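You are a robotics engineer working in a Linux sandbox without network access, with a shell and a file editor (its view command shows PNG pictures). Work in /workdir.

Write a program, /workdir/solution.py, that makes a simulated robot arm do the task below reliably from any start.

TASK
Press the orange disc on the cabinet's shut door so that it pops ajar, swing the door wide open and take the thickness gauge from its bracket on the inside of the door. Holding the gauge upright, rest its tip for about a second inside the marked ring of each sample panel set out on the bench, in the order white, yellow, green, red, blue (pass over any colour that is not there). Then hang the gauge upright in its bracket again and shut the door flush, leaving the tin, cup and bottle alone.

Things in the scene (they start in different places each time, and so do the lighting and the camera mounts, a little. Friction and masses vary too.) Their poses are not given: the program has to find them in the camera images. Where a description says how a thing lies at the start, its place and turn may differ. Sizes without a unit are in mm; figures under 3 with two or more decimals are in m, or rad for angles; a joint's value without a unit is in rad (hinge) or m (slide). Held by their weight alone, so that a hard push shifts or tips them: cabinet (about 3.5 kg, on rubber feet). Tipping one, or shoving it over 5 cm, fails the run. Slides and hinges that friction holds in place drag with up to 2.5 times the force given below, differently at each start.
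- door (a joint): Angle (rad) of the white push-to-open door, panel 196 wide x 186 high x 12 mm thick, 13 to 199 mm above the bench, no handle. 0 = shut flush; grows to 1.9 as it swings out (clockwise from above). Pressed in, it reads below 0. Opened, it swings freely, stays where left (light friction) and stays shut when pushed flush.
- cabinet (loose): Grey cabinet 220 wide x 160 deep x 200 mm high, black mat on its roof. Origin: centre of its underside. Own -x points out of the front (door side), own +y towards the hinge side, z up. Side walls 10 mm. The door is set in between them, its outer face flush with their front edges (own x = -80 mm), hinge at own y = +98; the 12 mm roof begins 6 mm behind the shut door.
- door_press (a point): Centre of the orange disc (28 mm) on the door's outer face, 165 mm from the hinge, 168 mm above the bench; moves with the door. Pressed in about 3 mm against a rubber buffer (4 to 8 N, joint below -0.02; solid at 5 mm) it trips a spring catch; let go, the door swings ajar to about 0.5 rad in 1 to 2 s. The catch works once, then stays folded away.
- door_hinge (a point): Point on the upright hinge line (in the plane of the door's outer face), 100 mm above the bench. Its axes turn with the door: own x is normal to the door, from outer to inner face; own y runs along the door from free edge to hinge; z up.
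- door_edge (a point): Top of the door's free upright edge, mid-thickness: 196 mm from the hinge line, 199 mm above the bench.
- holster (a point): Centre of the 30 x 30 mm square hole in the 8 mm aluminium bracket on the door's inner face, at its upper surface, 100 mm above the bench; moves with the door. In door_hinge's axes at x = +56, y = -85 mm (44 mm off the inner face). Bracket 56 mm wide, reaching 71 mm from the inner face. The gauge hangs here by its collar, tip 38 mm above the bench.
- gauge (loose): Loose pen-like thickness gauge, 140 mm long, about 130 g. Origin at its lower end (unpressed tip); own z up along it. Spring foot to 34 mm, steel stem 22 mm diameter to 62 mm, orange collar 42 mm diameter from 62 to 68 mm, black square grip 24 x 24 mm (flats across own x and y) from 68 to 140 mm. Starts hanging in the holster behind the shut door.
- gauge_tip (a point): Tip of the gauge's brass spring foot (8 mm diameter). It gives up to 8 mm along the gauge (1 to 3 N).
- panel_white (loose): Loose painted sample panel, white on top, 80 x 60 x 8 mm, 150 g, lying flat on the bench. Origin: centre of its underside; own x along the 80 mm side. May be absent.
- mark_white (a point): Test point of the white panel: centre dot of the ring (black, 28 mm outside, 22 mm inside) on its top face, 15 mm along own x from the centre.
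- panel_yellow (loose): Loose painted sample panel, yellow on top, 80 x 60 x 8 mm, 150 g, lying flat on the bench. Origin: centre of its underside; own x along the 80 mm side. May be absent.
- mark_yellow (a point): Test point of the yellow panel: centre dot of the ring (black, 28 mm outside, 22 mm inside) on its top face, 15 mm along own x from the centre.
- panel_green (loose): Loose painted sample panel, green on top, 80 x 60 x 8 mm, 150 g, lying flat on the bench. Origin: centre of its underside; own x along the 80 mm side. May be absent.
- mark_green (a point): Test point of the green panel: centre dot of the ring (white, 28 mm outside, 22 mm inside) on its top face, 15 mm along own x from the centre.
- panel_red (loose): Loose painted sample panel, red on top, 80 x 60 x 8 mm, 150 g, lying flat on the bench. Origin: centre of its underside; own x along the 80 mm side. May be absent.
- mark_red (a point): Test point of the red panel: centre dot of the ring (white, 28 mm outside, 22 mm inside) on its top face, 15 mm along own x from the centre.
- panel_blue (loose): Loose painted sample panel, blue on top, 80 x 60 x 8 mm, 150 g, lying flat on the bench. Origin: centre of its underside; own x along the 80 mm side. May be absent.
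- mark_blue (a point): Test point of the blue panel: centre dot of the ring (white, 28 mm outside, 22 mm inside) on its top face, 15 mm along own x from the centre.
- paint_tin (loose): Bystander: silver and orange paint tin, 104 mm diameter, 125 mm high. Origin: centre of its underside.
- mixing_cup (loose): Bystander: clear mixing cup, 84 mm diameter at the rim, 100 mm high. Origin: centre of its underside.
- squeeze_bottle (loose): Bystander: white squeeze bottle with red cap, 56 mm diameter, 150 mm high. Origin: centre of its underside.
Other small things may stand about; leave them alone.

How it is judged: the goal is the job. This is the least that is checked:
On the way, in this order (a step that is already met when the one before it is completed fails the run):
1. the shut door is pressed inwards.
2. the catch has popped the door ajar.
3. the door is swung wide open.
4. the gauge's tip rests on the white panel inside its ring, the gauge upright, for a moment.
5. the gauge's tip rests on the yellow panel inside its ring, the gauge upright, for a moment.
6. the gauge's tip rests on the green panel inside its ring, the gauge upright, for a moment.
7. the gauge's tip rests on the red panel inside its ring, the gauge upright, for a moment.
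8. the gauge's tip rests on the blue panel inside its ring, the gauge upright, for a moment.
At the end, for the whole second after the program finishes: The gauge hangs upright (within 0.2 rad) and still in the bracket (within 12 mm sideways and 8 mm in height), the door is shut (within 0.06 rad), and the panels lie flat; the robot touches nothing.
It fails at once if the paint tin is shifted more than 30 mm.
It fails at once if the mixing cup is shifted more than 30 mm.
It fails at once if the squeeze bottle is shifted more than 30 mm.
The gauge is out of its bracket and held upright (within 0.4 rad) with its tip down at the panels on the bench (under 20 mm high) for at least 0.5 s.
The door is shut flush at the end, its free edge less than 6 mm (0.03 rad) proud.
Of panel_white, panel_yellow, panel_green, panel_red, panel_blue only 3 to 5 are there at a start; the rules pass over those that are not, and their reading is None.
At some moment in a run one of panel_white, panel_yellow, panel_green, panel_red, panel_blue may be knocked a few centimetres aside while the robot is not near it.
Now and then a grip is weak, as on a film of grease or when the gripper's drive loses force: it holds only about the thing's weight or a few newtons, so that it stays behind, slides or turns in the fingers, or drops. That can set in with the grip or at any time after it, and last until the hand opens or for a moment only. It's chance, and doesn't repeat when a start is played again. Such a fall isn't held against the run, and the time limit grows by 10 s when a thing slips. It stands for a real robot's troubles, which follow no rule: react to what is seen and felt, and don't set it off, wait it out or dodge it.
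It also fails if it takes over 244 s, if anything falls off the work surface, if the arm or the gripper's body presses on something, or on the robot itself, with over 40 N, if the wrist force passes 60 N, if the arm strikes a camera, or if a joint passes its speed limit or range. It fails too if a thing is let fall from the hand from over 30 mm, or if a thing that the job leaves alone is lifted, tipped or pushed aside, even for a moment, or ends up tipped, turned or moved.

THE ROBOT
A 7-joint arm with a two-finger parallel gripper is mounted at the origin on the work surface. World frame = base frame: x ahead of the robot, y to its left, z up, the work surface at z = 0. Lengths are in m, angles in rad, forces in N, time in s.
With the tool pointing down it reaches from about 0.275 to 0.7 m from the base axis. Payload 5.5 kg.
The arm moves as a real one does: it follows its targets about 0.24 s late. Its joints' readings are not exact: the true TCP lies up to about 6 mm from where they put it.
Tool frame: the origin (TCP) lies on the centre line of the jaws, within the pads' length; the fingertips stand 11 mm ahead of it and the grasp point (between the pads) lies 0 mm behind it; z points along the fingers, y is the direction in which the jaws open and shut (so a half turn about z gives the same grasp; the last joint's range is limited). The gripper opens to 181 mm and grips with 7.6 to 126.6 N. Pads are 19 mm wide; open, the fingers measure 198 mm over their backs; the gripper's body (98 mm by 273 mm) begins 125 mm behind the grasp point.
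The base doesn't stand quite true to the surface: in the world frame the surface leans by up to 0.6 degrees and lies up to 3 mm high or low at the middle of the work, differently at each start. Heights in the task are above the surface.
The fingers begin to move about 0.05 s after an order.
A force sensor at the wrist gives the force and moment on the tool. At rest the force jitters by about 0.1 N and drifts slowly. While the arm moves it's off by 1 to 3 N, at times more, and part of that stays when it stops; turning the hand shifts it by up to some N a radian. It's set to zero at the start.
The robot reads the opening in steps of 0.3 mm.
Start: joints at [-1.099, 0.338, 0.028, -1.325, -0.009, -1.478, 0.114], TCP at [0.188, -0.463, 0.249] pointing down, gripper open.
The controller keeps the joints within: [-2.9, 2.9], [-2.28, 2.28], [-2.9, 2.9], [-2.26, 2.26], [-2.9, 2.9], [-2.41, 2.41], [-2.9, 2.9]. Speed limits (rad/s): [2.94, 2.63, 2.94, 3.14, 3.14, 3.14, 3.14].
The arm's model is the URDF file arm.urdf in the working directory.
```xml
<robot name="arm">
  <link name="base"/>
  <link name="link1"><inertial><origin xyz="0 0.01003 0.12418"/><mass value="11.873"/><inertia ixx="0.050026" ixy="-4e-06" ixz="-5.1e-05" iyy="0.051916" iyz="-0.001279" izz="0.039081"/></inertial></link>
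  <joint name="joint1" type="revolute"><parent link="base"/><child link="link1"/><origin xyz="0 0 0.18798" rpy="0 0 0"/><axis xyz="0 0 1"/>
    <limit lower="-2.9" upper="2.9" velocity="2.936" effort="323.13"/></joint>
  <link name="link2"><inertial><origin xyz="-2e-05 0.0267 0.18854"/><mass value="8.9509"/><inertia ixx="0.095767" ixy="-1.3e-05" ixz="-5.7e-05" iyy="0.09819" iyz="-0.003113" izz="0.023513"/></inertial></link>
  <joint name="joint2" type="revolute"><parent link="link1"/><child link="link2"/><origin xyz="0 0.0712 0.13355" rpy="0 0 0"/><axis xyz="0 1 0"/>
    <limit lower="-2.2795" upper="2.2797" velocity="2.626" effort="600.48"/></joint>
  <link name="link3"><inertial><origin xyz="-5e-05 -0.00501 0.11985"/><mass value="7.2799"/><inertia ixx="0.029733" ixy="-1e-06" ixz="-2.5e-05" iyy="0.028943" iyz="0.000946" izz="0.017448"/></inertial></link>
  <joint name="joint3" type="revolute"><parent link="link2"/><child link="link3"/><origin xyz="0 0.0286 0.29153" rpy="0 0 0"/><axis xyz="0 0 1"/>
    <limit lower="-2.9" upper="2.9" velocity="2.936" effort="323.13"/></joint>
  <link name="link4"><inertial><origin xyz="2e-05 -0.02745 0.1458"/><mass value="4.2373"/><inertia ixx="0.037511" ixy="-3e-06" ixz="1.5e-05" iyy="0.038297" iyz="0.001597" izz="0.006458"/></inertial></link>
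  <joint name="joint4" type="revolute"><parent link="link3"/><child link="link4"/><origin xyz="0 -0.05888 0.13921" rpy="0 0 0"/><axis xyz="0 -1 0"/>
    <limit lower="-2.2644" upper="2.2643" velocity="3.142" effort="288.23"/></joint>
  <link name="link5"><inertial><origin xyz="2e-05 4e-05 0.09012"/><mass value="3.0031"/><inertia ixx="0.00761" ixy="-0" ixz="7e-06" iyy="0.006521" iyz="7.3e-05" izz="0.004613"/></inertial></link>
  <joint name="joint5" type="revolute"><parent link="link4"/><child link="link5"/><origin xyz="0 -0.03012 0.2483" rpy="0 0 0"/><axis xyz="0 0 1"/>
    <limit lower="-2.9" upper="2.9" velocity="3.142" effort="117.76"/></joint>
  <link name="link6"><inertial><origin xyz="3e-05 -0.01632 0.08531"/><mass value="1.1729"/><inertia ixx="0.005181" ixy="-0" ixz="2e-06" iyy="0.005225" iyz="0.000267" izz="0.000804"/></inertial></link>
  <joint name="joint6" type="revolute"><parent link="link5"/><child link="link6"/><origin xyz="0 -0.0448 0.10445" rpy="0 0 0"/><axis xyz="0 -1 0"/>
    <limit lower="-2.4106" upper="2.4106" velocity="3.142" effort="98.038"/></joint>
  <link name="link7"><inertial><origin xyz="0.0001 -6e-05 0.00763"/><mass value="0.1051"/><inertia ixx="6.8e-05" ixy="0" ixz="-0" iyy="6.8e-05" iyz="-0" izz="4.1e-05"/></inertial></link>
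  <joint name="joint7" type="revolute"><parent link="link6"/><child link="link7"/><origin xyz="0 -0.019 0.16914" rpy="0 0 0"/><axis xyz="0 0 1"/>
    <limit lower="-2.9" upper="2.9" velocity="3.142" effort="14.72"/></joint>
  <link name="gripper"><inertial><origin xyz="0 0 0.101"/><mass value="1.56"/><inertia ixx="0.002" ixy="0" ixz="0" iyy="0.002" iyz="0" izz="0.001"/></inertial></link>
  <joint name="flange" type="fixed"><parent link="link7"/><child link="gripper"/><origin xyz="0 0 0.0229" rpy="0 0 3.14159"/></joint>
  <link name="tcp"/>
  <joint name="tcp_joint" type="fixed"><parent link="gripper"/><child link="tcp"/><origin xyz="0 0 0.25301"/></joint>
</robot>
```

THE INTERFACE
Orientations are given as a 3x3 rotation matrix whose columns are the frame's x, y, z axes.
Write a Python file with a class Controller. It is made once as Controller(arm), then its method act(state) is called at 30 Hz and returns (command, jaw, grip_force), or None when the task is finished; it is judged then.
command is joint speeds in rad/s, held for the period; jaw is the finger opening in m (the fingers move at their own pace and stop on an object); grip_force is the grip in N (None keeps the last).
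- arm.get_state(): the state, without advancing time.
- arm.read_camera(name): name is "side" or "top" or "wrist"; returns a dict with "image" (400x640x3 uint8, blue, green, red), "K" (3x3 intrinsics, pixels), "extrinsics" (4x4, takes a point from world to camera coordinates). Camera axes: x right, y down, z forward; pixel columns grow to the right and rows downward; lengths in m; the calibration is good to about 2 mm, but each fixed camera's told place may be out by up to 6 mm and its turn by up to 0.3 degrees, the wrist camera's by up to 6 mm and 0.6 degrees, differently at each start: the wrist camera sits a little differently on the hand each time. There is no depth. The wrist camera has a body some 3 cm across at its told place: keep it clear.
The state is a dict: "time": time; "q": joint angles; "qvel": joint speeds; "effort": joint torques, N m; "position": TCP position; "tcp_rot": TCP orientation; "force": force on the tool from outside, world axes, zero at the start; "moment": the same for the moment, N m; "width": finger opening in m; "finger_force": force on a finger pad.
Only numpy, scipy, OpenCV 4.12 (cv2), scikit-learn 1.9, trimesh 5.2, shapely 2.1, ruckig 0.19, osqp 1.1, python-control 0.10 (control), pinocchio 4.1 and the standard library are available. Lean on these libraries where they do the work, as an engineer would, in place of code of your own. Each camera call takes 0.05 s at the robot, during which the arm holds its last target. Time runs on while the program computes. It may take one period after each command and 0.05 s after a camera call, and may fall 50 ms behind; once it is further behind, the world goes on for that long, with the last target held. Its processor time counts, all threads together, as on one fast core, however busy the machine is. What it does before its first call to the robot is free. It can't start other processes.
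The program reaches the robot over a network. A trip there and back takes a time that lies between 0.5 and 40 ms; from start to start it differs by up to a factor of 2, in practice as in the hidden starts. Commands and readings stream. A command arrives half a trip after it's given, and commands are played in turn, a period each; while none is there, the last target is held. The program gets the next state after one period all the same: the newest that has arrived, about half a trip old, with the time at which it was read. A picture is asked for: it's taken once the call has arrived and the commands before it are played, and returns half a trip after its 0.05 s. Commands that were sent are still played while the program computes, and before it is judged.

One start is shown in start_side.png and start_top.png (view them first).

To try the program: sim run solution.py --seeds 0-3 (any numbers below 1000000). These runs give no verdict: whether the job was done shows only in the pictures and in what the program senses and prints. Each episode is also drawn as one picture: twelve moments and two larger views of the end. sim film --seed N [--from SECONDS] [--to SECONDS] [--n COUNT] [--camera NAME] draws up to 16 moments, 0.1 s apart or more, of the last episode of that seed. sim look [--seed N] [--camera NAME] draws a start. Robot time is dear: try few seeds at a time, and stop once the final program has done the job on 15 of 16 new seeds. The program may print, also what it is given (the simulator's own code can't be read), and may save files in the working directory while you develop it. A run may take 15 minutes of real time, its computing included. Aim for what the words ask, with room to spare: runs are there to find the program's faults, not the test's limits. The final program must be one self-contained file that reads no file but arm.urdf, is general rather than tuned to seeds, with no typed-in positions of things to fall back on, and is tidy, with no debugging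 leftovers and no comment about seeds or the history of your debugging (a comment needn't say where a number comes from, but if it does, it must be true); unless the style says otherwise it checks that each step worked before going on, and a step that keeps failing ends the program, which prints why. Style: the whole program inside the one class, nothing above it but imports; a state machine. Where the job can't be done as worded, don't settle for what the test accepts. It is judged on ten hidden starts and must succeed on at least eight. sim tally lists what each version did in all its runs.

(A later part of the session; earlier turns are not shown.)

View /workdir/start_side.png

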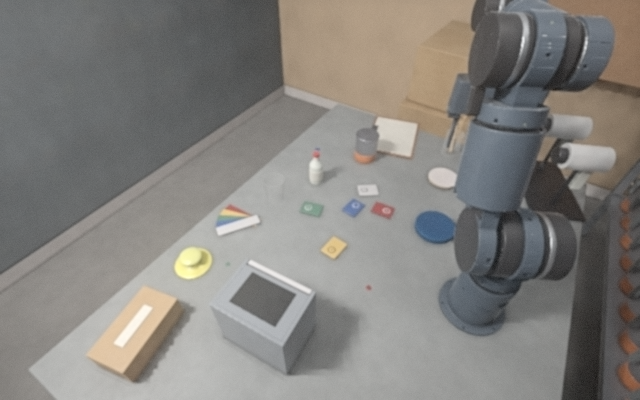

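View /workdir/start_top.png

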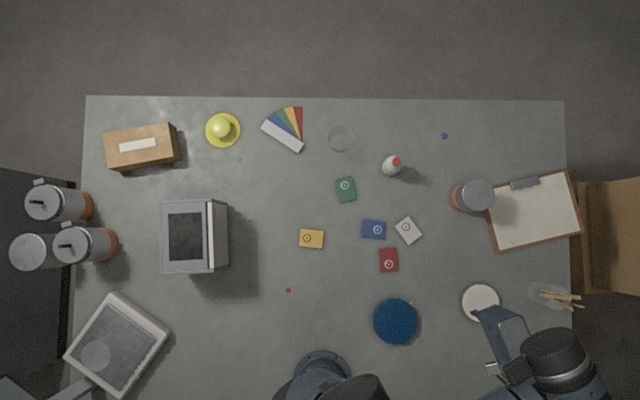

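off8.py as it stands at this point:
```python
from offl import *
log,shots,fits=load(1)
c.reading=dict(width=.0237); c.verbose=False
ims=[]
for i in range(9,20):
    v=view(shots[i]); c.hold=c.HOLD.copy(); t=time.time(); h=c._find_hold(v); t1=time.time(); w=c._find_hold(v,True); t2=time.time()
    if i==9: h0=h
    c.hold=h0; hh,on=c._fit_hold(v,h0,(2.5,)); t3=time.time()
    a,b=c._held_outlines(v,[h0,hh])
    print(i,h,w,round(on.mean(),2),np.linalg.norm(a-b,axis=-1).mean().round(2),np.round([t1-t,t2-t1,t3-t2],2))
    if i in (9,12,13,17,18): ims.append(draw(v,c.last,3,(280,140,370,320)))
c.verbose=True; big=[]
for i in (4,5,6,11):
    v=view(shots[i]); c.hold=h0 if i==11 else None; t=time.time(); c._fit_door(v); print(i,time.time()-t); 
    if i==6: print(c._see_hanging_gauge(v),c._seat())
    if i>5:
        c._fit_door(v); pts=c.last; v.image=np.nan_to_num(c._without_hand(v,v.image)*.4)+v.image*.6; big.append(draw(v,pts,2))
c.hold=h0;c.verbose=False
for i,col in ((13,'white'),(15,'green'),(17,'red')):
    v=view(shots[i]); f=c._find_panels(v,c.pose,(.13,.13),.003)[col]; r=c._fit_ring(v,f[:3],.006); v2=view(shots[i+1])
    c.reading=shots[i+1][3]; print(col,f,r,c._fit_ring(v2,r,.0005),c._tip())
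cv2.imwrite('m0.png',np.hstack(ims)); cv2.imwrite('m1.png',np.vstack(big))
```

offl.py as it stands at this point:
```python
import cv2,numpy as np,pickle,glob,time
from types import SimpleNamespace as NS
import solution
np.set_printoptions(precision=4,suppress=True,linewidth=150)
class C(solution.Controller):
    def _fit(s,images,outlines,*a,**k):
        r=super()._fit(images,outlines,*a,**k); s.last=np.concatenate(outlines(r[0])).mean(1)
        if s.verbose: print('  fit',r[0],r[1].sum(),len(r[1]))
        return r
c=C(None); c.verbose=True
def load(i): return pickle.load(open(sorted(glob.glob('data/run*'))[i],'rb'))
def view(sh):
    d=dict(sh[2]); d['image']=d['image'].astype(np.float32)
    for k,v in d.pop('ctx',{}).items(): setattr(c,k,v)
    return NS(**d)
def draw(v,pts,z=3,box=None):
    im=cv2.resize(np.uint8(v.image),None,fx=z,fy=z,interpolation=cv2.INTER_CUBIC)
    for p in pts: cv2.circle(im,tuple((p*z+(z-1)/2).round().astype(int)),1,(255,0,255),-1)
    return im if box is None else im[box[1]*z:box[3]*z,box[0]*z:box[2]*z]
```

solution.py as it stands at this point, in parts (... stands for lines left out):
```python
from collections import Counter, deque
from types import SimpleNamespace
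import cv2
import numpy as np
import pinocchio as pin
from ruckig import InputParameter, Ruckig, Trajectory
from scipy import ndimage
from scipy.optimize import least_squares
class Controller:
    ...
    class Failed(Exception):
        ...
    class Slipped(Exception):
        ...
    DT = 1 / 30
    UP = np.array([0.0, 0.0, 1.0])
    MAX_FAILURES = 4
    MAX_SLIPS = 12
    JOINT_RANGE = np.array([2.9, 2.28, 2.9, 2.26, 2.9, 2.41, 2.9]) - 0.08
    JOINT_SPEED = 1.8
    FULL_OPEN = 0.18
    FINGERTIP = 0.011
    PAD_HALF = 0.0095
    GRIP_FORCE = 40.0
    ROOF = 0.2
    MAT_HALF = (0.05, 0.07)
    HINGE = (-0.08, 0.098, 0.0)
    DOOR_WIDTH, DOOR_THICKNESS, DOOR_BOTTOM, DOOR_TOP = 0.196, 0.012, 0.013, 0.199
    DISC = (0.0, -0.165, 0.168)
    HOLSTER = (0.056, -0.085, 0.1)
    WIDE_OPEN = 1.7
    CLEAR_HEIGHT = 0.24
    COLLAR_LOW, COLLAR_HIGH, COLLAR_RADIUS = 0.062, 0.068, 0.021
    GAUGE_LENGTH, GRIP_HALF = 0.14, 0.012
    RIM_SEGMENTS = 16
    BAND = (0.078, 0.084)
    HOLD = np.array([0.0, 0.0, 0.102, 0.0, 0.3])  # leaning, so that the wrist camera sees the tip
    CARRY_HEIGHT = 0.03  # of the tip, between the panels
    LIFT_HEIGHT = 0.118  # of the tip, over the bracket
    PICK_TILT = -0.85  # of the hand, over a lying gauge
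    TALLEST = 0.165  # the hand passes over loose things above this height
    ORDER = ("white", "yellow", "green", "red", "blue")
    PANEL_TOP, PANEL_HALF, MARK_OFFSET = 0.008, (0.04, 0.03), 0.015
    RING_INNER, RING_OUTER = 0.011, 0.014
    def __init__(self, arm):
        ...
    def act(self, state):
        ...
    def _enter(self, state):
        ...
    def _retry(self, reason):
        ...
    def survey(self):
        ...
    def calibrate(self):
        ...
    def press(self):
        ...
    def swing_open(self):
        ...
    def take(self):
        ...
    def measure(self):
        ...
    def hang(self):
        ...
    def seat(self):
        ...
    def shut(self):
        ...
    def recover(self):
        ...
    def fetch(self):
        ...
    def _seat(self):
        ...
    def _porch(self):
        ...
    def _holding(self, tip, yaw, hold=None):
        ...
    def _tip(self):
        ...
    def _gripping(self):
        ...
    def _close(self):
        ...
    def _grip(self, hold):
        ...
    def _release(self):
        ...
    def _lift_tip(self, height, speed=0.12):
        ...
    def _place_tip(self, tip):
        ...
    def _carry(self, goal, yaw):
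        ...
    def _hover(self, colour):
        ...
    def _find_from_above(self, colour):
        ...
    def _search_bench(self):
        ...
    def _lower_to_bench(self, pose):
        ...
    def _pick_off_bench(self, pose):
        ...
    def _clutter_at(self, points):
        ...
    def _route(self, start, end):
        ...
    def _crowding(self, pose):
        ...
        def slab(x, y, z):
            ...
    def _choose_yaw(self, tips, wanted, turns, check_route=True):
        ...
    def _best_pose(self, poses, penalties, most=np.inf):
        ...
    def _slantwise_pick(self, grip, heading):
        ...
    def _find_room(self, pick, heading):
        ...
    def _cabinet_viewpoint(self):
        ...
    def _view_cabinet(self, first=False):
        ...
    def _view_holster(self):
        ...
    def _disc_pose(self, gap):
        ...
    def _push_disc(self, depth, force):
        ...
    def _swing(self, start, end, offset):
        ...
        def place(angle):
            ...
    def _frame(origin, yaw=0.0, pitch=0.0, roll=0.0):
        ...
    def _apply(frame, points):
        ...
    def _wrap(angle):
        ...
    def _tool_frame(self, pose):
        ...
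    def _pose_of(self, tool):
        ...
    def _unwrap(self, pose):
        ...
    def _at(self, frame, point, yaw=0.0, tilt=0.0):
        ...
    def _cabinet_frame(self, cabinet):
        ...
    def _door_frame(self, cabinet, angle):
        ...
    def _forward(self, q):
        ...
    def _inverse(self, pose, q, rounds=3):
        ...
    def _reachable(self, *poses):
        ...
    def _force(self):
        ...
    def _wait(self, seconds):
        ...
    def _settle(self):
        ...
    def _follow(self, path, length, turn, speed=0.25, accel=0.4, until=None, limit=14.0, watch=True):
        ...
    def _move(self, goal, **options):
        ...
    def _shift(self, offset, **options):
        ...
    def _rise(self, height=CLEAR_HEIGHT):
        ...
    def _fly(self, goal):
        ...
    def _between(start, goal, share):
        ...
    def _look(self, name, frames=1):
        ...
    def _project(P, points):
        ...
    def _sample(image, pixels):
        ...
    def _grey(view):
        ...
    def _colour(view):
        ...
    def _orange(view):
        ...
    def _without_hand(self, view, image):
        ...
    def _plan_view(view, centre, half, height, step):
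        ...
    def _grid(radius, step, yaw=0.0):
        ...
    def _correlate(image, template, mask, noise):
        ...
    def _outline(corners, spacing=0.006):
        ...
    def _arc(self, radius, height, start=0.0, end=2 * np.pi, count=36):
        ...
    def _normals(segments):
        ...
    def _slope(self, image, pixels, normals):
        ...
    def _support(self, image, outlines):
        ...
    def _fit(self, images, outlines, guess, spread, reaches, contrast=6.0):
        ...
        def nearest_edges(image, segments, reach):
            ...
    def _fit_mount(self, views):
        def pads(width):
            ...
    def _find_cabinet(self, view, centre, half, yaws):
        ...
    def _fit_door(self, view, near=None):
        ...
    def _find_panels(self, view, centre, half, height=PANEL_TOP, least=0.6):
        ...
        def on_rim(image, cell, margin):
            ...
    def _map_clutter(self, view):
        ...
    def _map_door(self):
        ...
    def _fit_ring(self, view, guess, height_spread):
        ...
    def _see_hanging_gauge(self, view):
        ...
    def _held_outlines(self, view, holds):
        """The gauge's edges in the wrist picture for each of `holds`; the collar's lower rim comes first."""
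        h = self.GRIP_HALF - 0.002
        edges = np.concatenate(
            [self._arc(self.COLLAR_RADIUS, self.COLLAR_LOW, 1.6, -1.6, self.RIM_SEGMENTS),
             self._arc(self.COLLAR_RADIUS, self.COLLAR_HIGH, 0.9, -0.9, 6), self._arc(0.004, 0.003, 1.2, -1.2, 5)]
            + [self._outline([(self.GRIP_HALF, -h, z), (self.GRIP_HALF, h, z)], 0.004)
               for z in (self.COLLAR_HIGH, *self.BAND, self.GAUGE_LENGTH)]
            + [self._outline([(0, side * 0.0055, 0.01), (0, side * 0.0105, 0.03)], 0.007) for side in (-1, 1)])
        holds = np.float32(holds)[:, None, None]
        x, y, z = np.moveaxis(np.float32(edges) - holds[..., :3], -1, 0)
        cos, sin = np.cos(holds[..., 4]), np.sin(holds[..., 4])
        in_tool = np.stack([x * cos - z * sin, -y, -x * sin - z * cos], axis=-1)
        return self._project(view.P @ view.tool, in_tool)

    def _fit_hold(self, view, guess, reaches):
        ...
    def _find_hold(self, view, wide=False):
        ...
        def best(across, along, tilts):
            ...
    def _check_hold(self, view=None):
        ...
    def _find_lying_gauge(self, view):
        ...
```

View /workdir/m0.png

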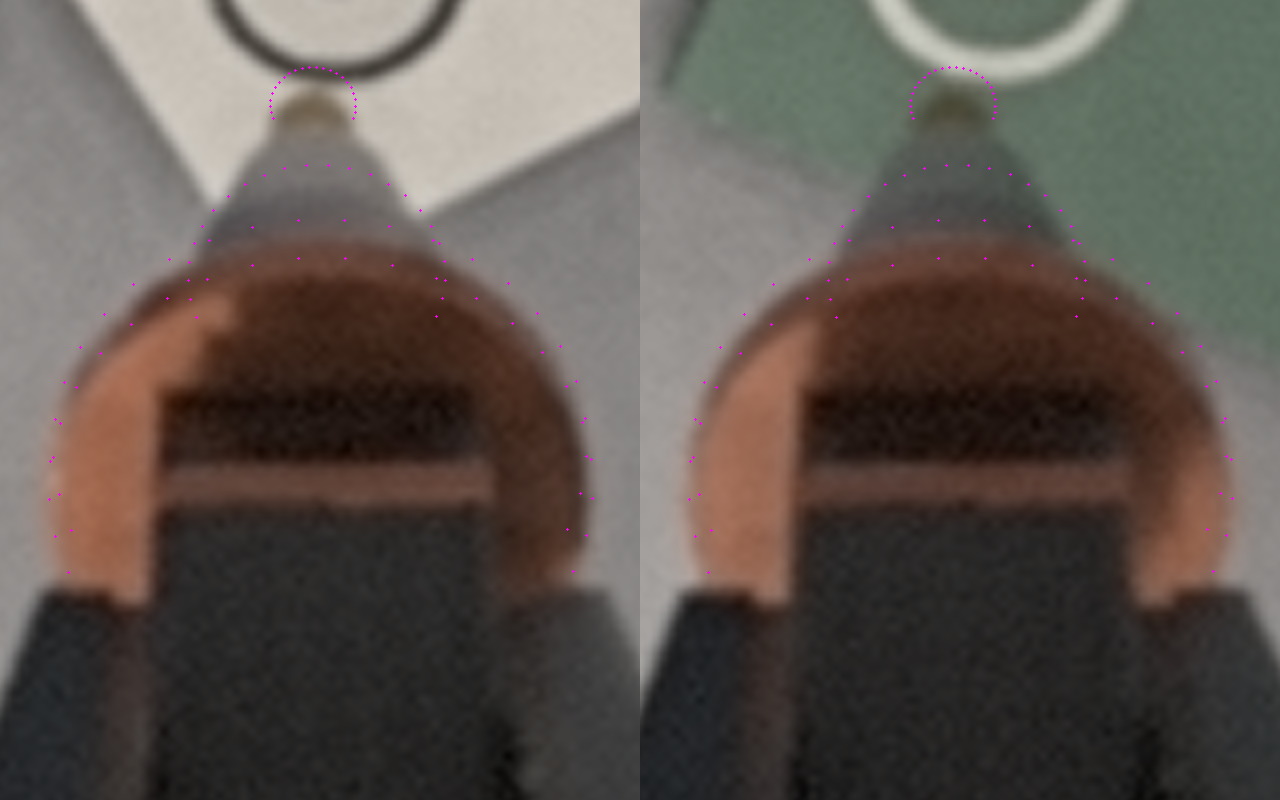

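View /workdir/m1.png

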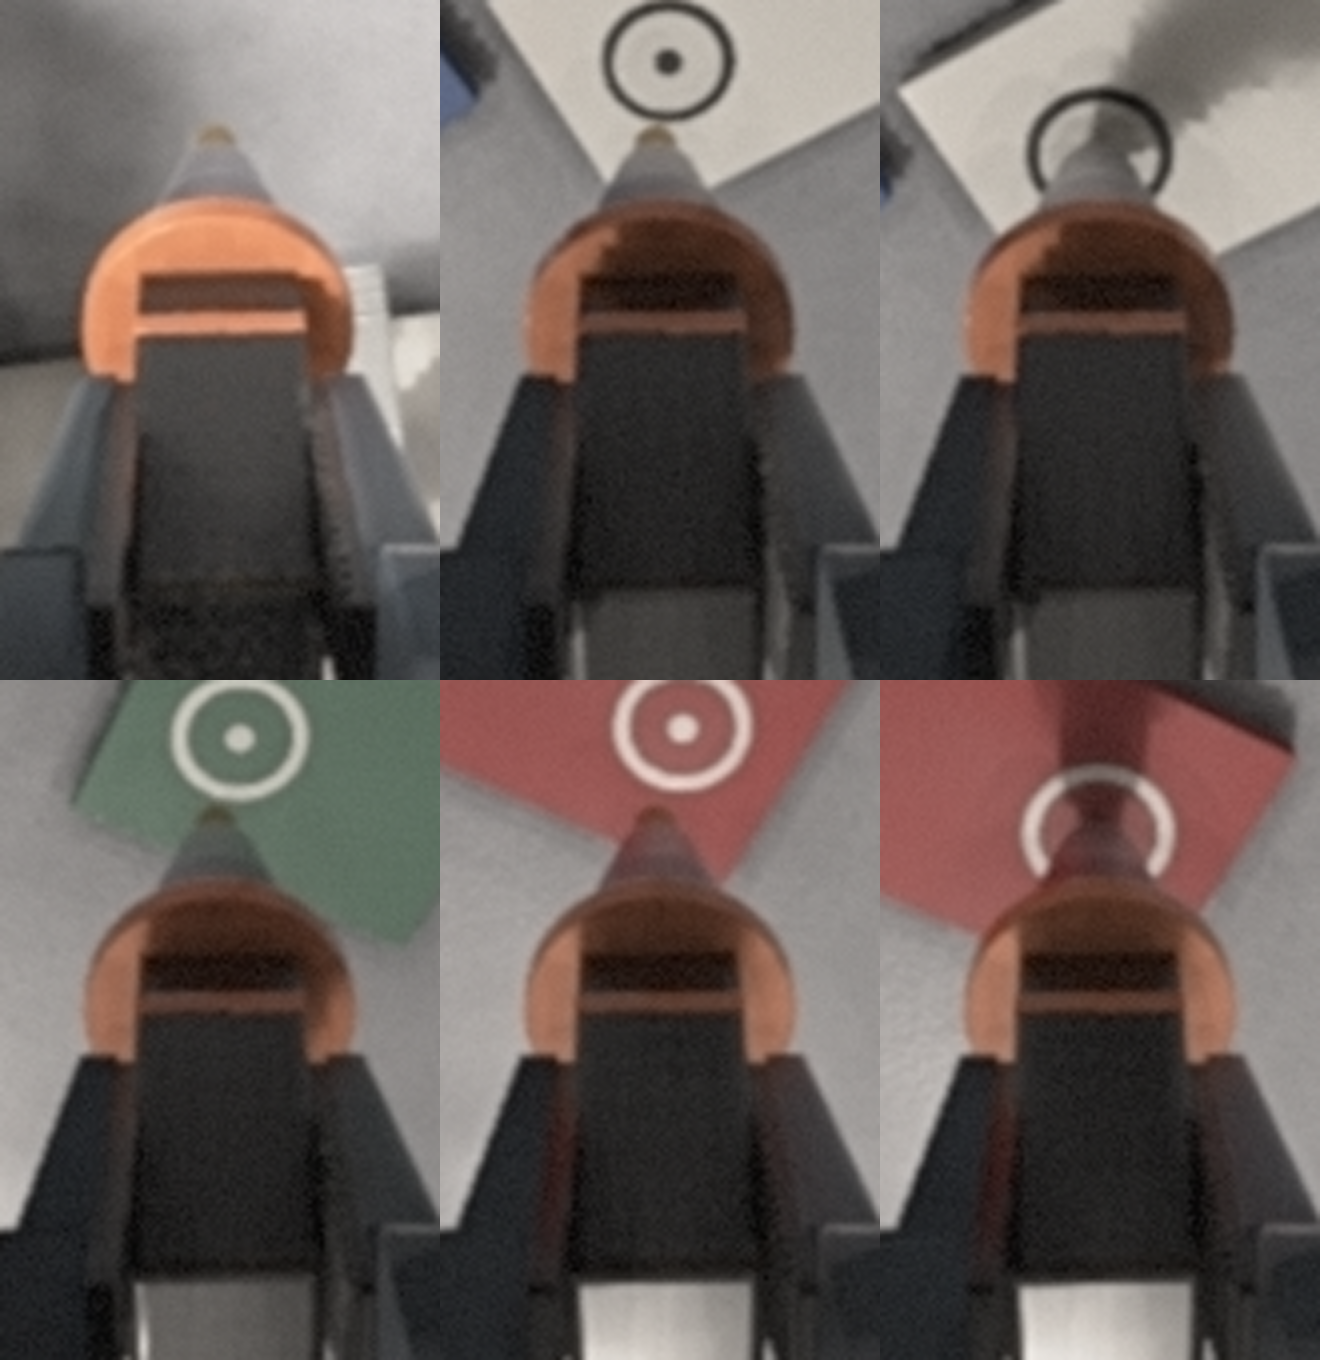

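```bash
cd /workdir; sed -i 's/holds = np.float32(holds)\[:, None, None\]/holds = np.asarray(holds)[:, None, None]/; s/np.moveaxis(np.float32(edges) - /np.moveaxis(edges - /' solution.py; wc -l solution.py; python off8.py
```

```text
1108 solution.py
9 [-0.0003 -0.0001  0.0975  0.      0.3092] [-0.0148 -0.      0.0769  0.     -0.1356] 0.67 0.42 [0.63 1.53 0.16]
10 [-0.0057 -0.0005  0.0909  0.      0.2372] [-0.0141 -0.      0.0879  0.     -0.2293] 0.58 1.04 [0.6  1.46 0.19]
11 [ 0.0007 -0.0001  0.099   0.      0.3221] [-0.0152 -0.0005  0.0729  0.     -0.1666] 0.77 0.36 [0.48 1.12 0.17]
12 [-0.0023 -0.0002  0.0947  0.      0.2971] None 0.74 0.37 [0.31 1.47 0.25]
13 [ 0.0018 -0.0003  0.102   0.      0.2974] [ 0.0018 -0.0003  0.102   0.      0.2974] 0.77 0.43 [0.45 1.45 0.21]
14 [ 0.0003 -0.0003  0.0997  0.      0.2873] [ 0.0033 -0.0003  0.1042 -0.      0.3089] 0.77 0.7 [0.65 1.48 0.21]
15 [ 0.0033 -0.0003  0.1031  0.      0.3246] [ 0.0038 -0.0002  0.1038  0.      0.3285] 0.82 0.48 [0.61 1.44 0.16]
16 [ 0.0013 -0.0002  0.1004 -0.      0.3131] [ 0.0026 -0.0002  0.1023  0.      0.3231] 0.67 0.43 [0.54 1.48 0.14]
17 [-0.0003 -0.0001  0.0979  0.      0.3036] [-0.0005 -0.0001  0.0976  0.      0.3024] 0.89 0.36 [0.43 1.48 0.14]
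18 [ 0.0001 -0.0002  0.0987  0.      0.312 ] [ 0.0002 -0.0002  0.0988  0.      0.3129] 0.84 0.41 [0.56 1.74 0.14]
19 [-0.0022 -0.0002  0.0949  0.      0.2974] [-0.0144  0.0008  0.0722  0.     -0.2246] 0.81 0.38 [0.46 1.73 0.16]
  fit [ 0.4634  0.3479 -0.0042  1.6801] 32 82
  fit [ 0.4638  0.3478 -0.0035  1.6786 -0.0005] 143 193
4 0.21210455894470215
  fit [ 0.4635  0.348  -0.0042  1.6785] 31 82
  fit [ 0.4637  0.3482 -0.0045  1.6774  0.5059] 138 193
5 0.17922043800354004
  fit [ 0.4622  0.3473 -0.0046  1.6792] 29 82
  fit [ 0.4622  0.3477 -0.0055  1.6798  1.6873] 105 275
6 0.20587873458862305
  fit [ 0.4291  0.1719  0.0326 -0.0075] 35 36
[ 0.4291  0.1719  0.0326 -0.1675] [0.4288 0.1721 0.0325]
  fit [ 0.4622  0.3477 -0.0055  1.6792] 29 82
  fit [ 0.4622  0.3477 -0.0055  1.6798  1.687 ] 104 275
  fit [ 0.4618  0.3476 -0.0044  1.6808] 17 82
  fit [ 0.4614  0.3487 -0.0061  1.6865  1.6971] 99 275
11 0.1800086498260498
  fit [ 0.4615  0.3488 -0.0061  1.6812] 17 82
  fit [ 0.4614  0.3487 -0.0062  1.6869  1.6975] 99 275
white [ 0.542 -0.016  0.003  0.4  ] [ 0.5419 -0.0152  0.0014] [ 0.5418 -0.0153  0.0014] [ 0.5424 -0.0186 -0.0019]
green [ 0.416 -0.196  0.003  5.4  ] [ 0.4164 -0.195   0.0021] None [ 0.4165 -0.1983 -0.0023]
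red [ 0.54  -0.36   0.003  2.2  ] [ 0.5392 -0.3605  0.0033] [ 0.539  -0.3607  0.0033] [ 0.5384 -0.3623 -0.003 ]
```

```bash
cd /workdir; cat > off9.py <<'E'
from offl import *
log,shots,fits=load(1)
c.verbose=False
for i in (10,11,12,13,15,17,19):
    v=view(shots[i]); col=c._colour(v); red=col[...,2].copy()
    def out(p):
        P=v.P@v.tool@np.linalg.inv(c._tool_frame(np.r_[p[:2],.102,0,p[2]]))
        L=lambda z,s:c._outline([(.012,-.009*s,z),(.012,.009*s,z)],.002)
        A=np.concatenate([c._arc(p[7],.062,1.7,-1.7,24),c._arc(.004,p[6],1.2,-1.2,6),L(.14,1)])
        B=np.concatenate([L(p[5],1),L(p[3],-1),L(p[4],1)])
        return [c._project(P,A),c._project(P,B)]
    p,on=c._fit([col,red],out,[.0018,0,.3,.078,.084,.068,.003,.021],[.002,.001,.01,.002,.002,.0005,.002,.001],(2,2,1.5)); print(i,p,on.mean())
v=view(shots[4]); c.hold=None; v.image=np.nan_to_num(c._without_hand(v,v.image)*.4)+v.image*.6; cv2.imwrite('m0.png',np.uint8(v.image))
E
python off9.py
```

View /workdir/m0.png

```text
10 [ 0.002  -0.0002  0.3183  0.0798  0.0852  0.0686  0.0016  0.0212] 0.8571428571428571
11 [ 0.0016 -0.0002  0.3014  0.0801  0.0855  0.0685  0.0033  0.0211] 0.8714285714285714
12 [ 0.0022 -0.0003  0.3159  0.0795  0.0848  0.0681  0.0048  0.0213] 0.9142857142857143
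13 [ 0.0017 -0.0001  0.2981  0.0794  0.0851  0.0686  0.0034  0.0209] 0.9857142857142858
15 [ 0.0026 -0.0002  0.3142  0.0785  0.0838  0.0679  0.004   0.0212] 0.9
17 [ 0.0027 -0.0001  0.3161  0.0783  0.0836  0.0678  0.0039  0.0213] 0.9857142857142858
19 [ 0.0025 -0.0003  0.3265  0.0792  0.0846  0.0681  0.0063  0.0213] 0.9714285714285714
```

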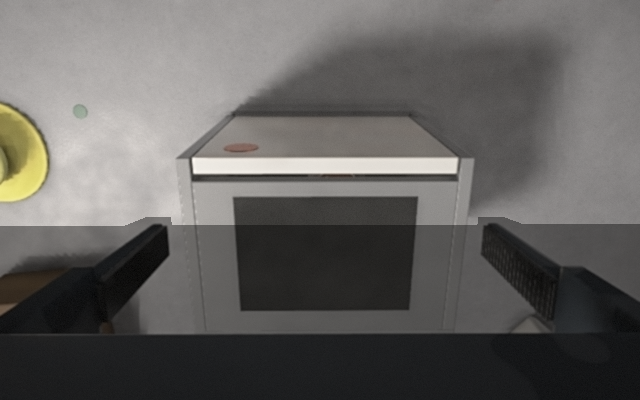

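```bash
cd /workdir; cat > off10.py <<'E'
from offl import *
log,shots=load(0); ims=[]
for i,box in ((12,(220,130,400,310)),(20,(250,160,430,340)),(7,(300,20,480,200)),(19,(100,200,280,380))):
    v=view(shots[i]); P=v.K@v.extrinsics[:3]@c._forward(shots[i][3]['q'])
    R=lambda x,y,z:c._outline([(x,y,z),(-x,y,z),(-x,-y,z),(x,-y,z),(x,y,z)],.008).mean(1)
    ims.append(draw(v,c._project(P,np.concatenate([R(.049,.136,-.125),[[0,0,.011]]])),4,box))
cv2.imwrite('m0.png',np.vstack([np.hstack(ims[:2]),np.hstack(ims[2:])]))
E
python off10.py
```

View /workdir/m0.png

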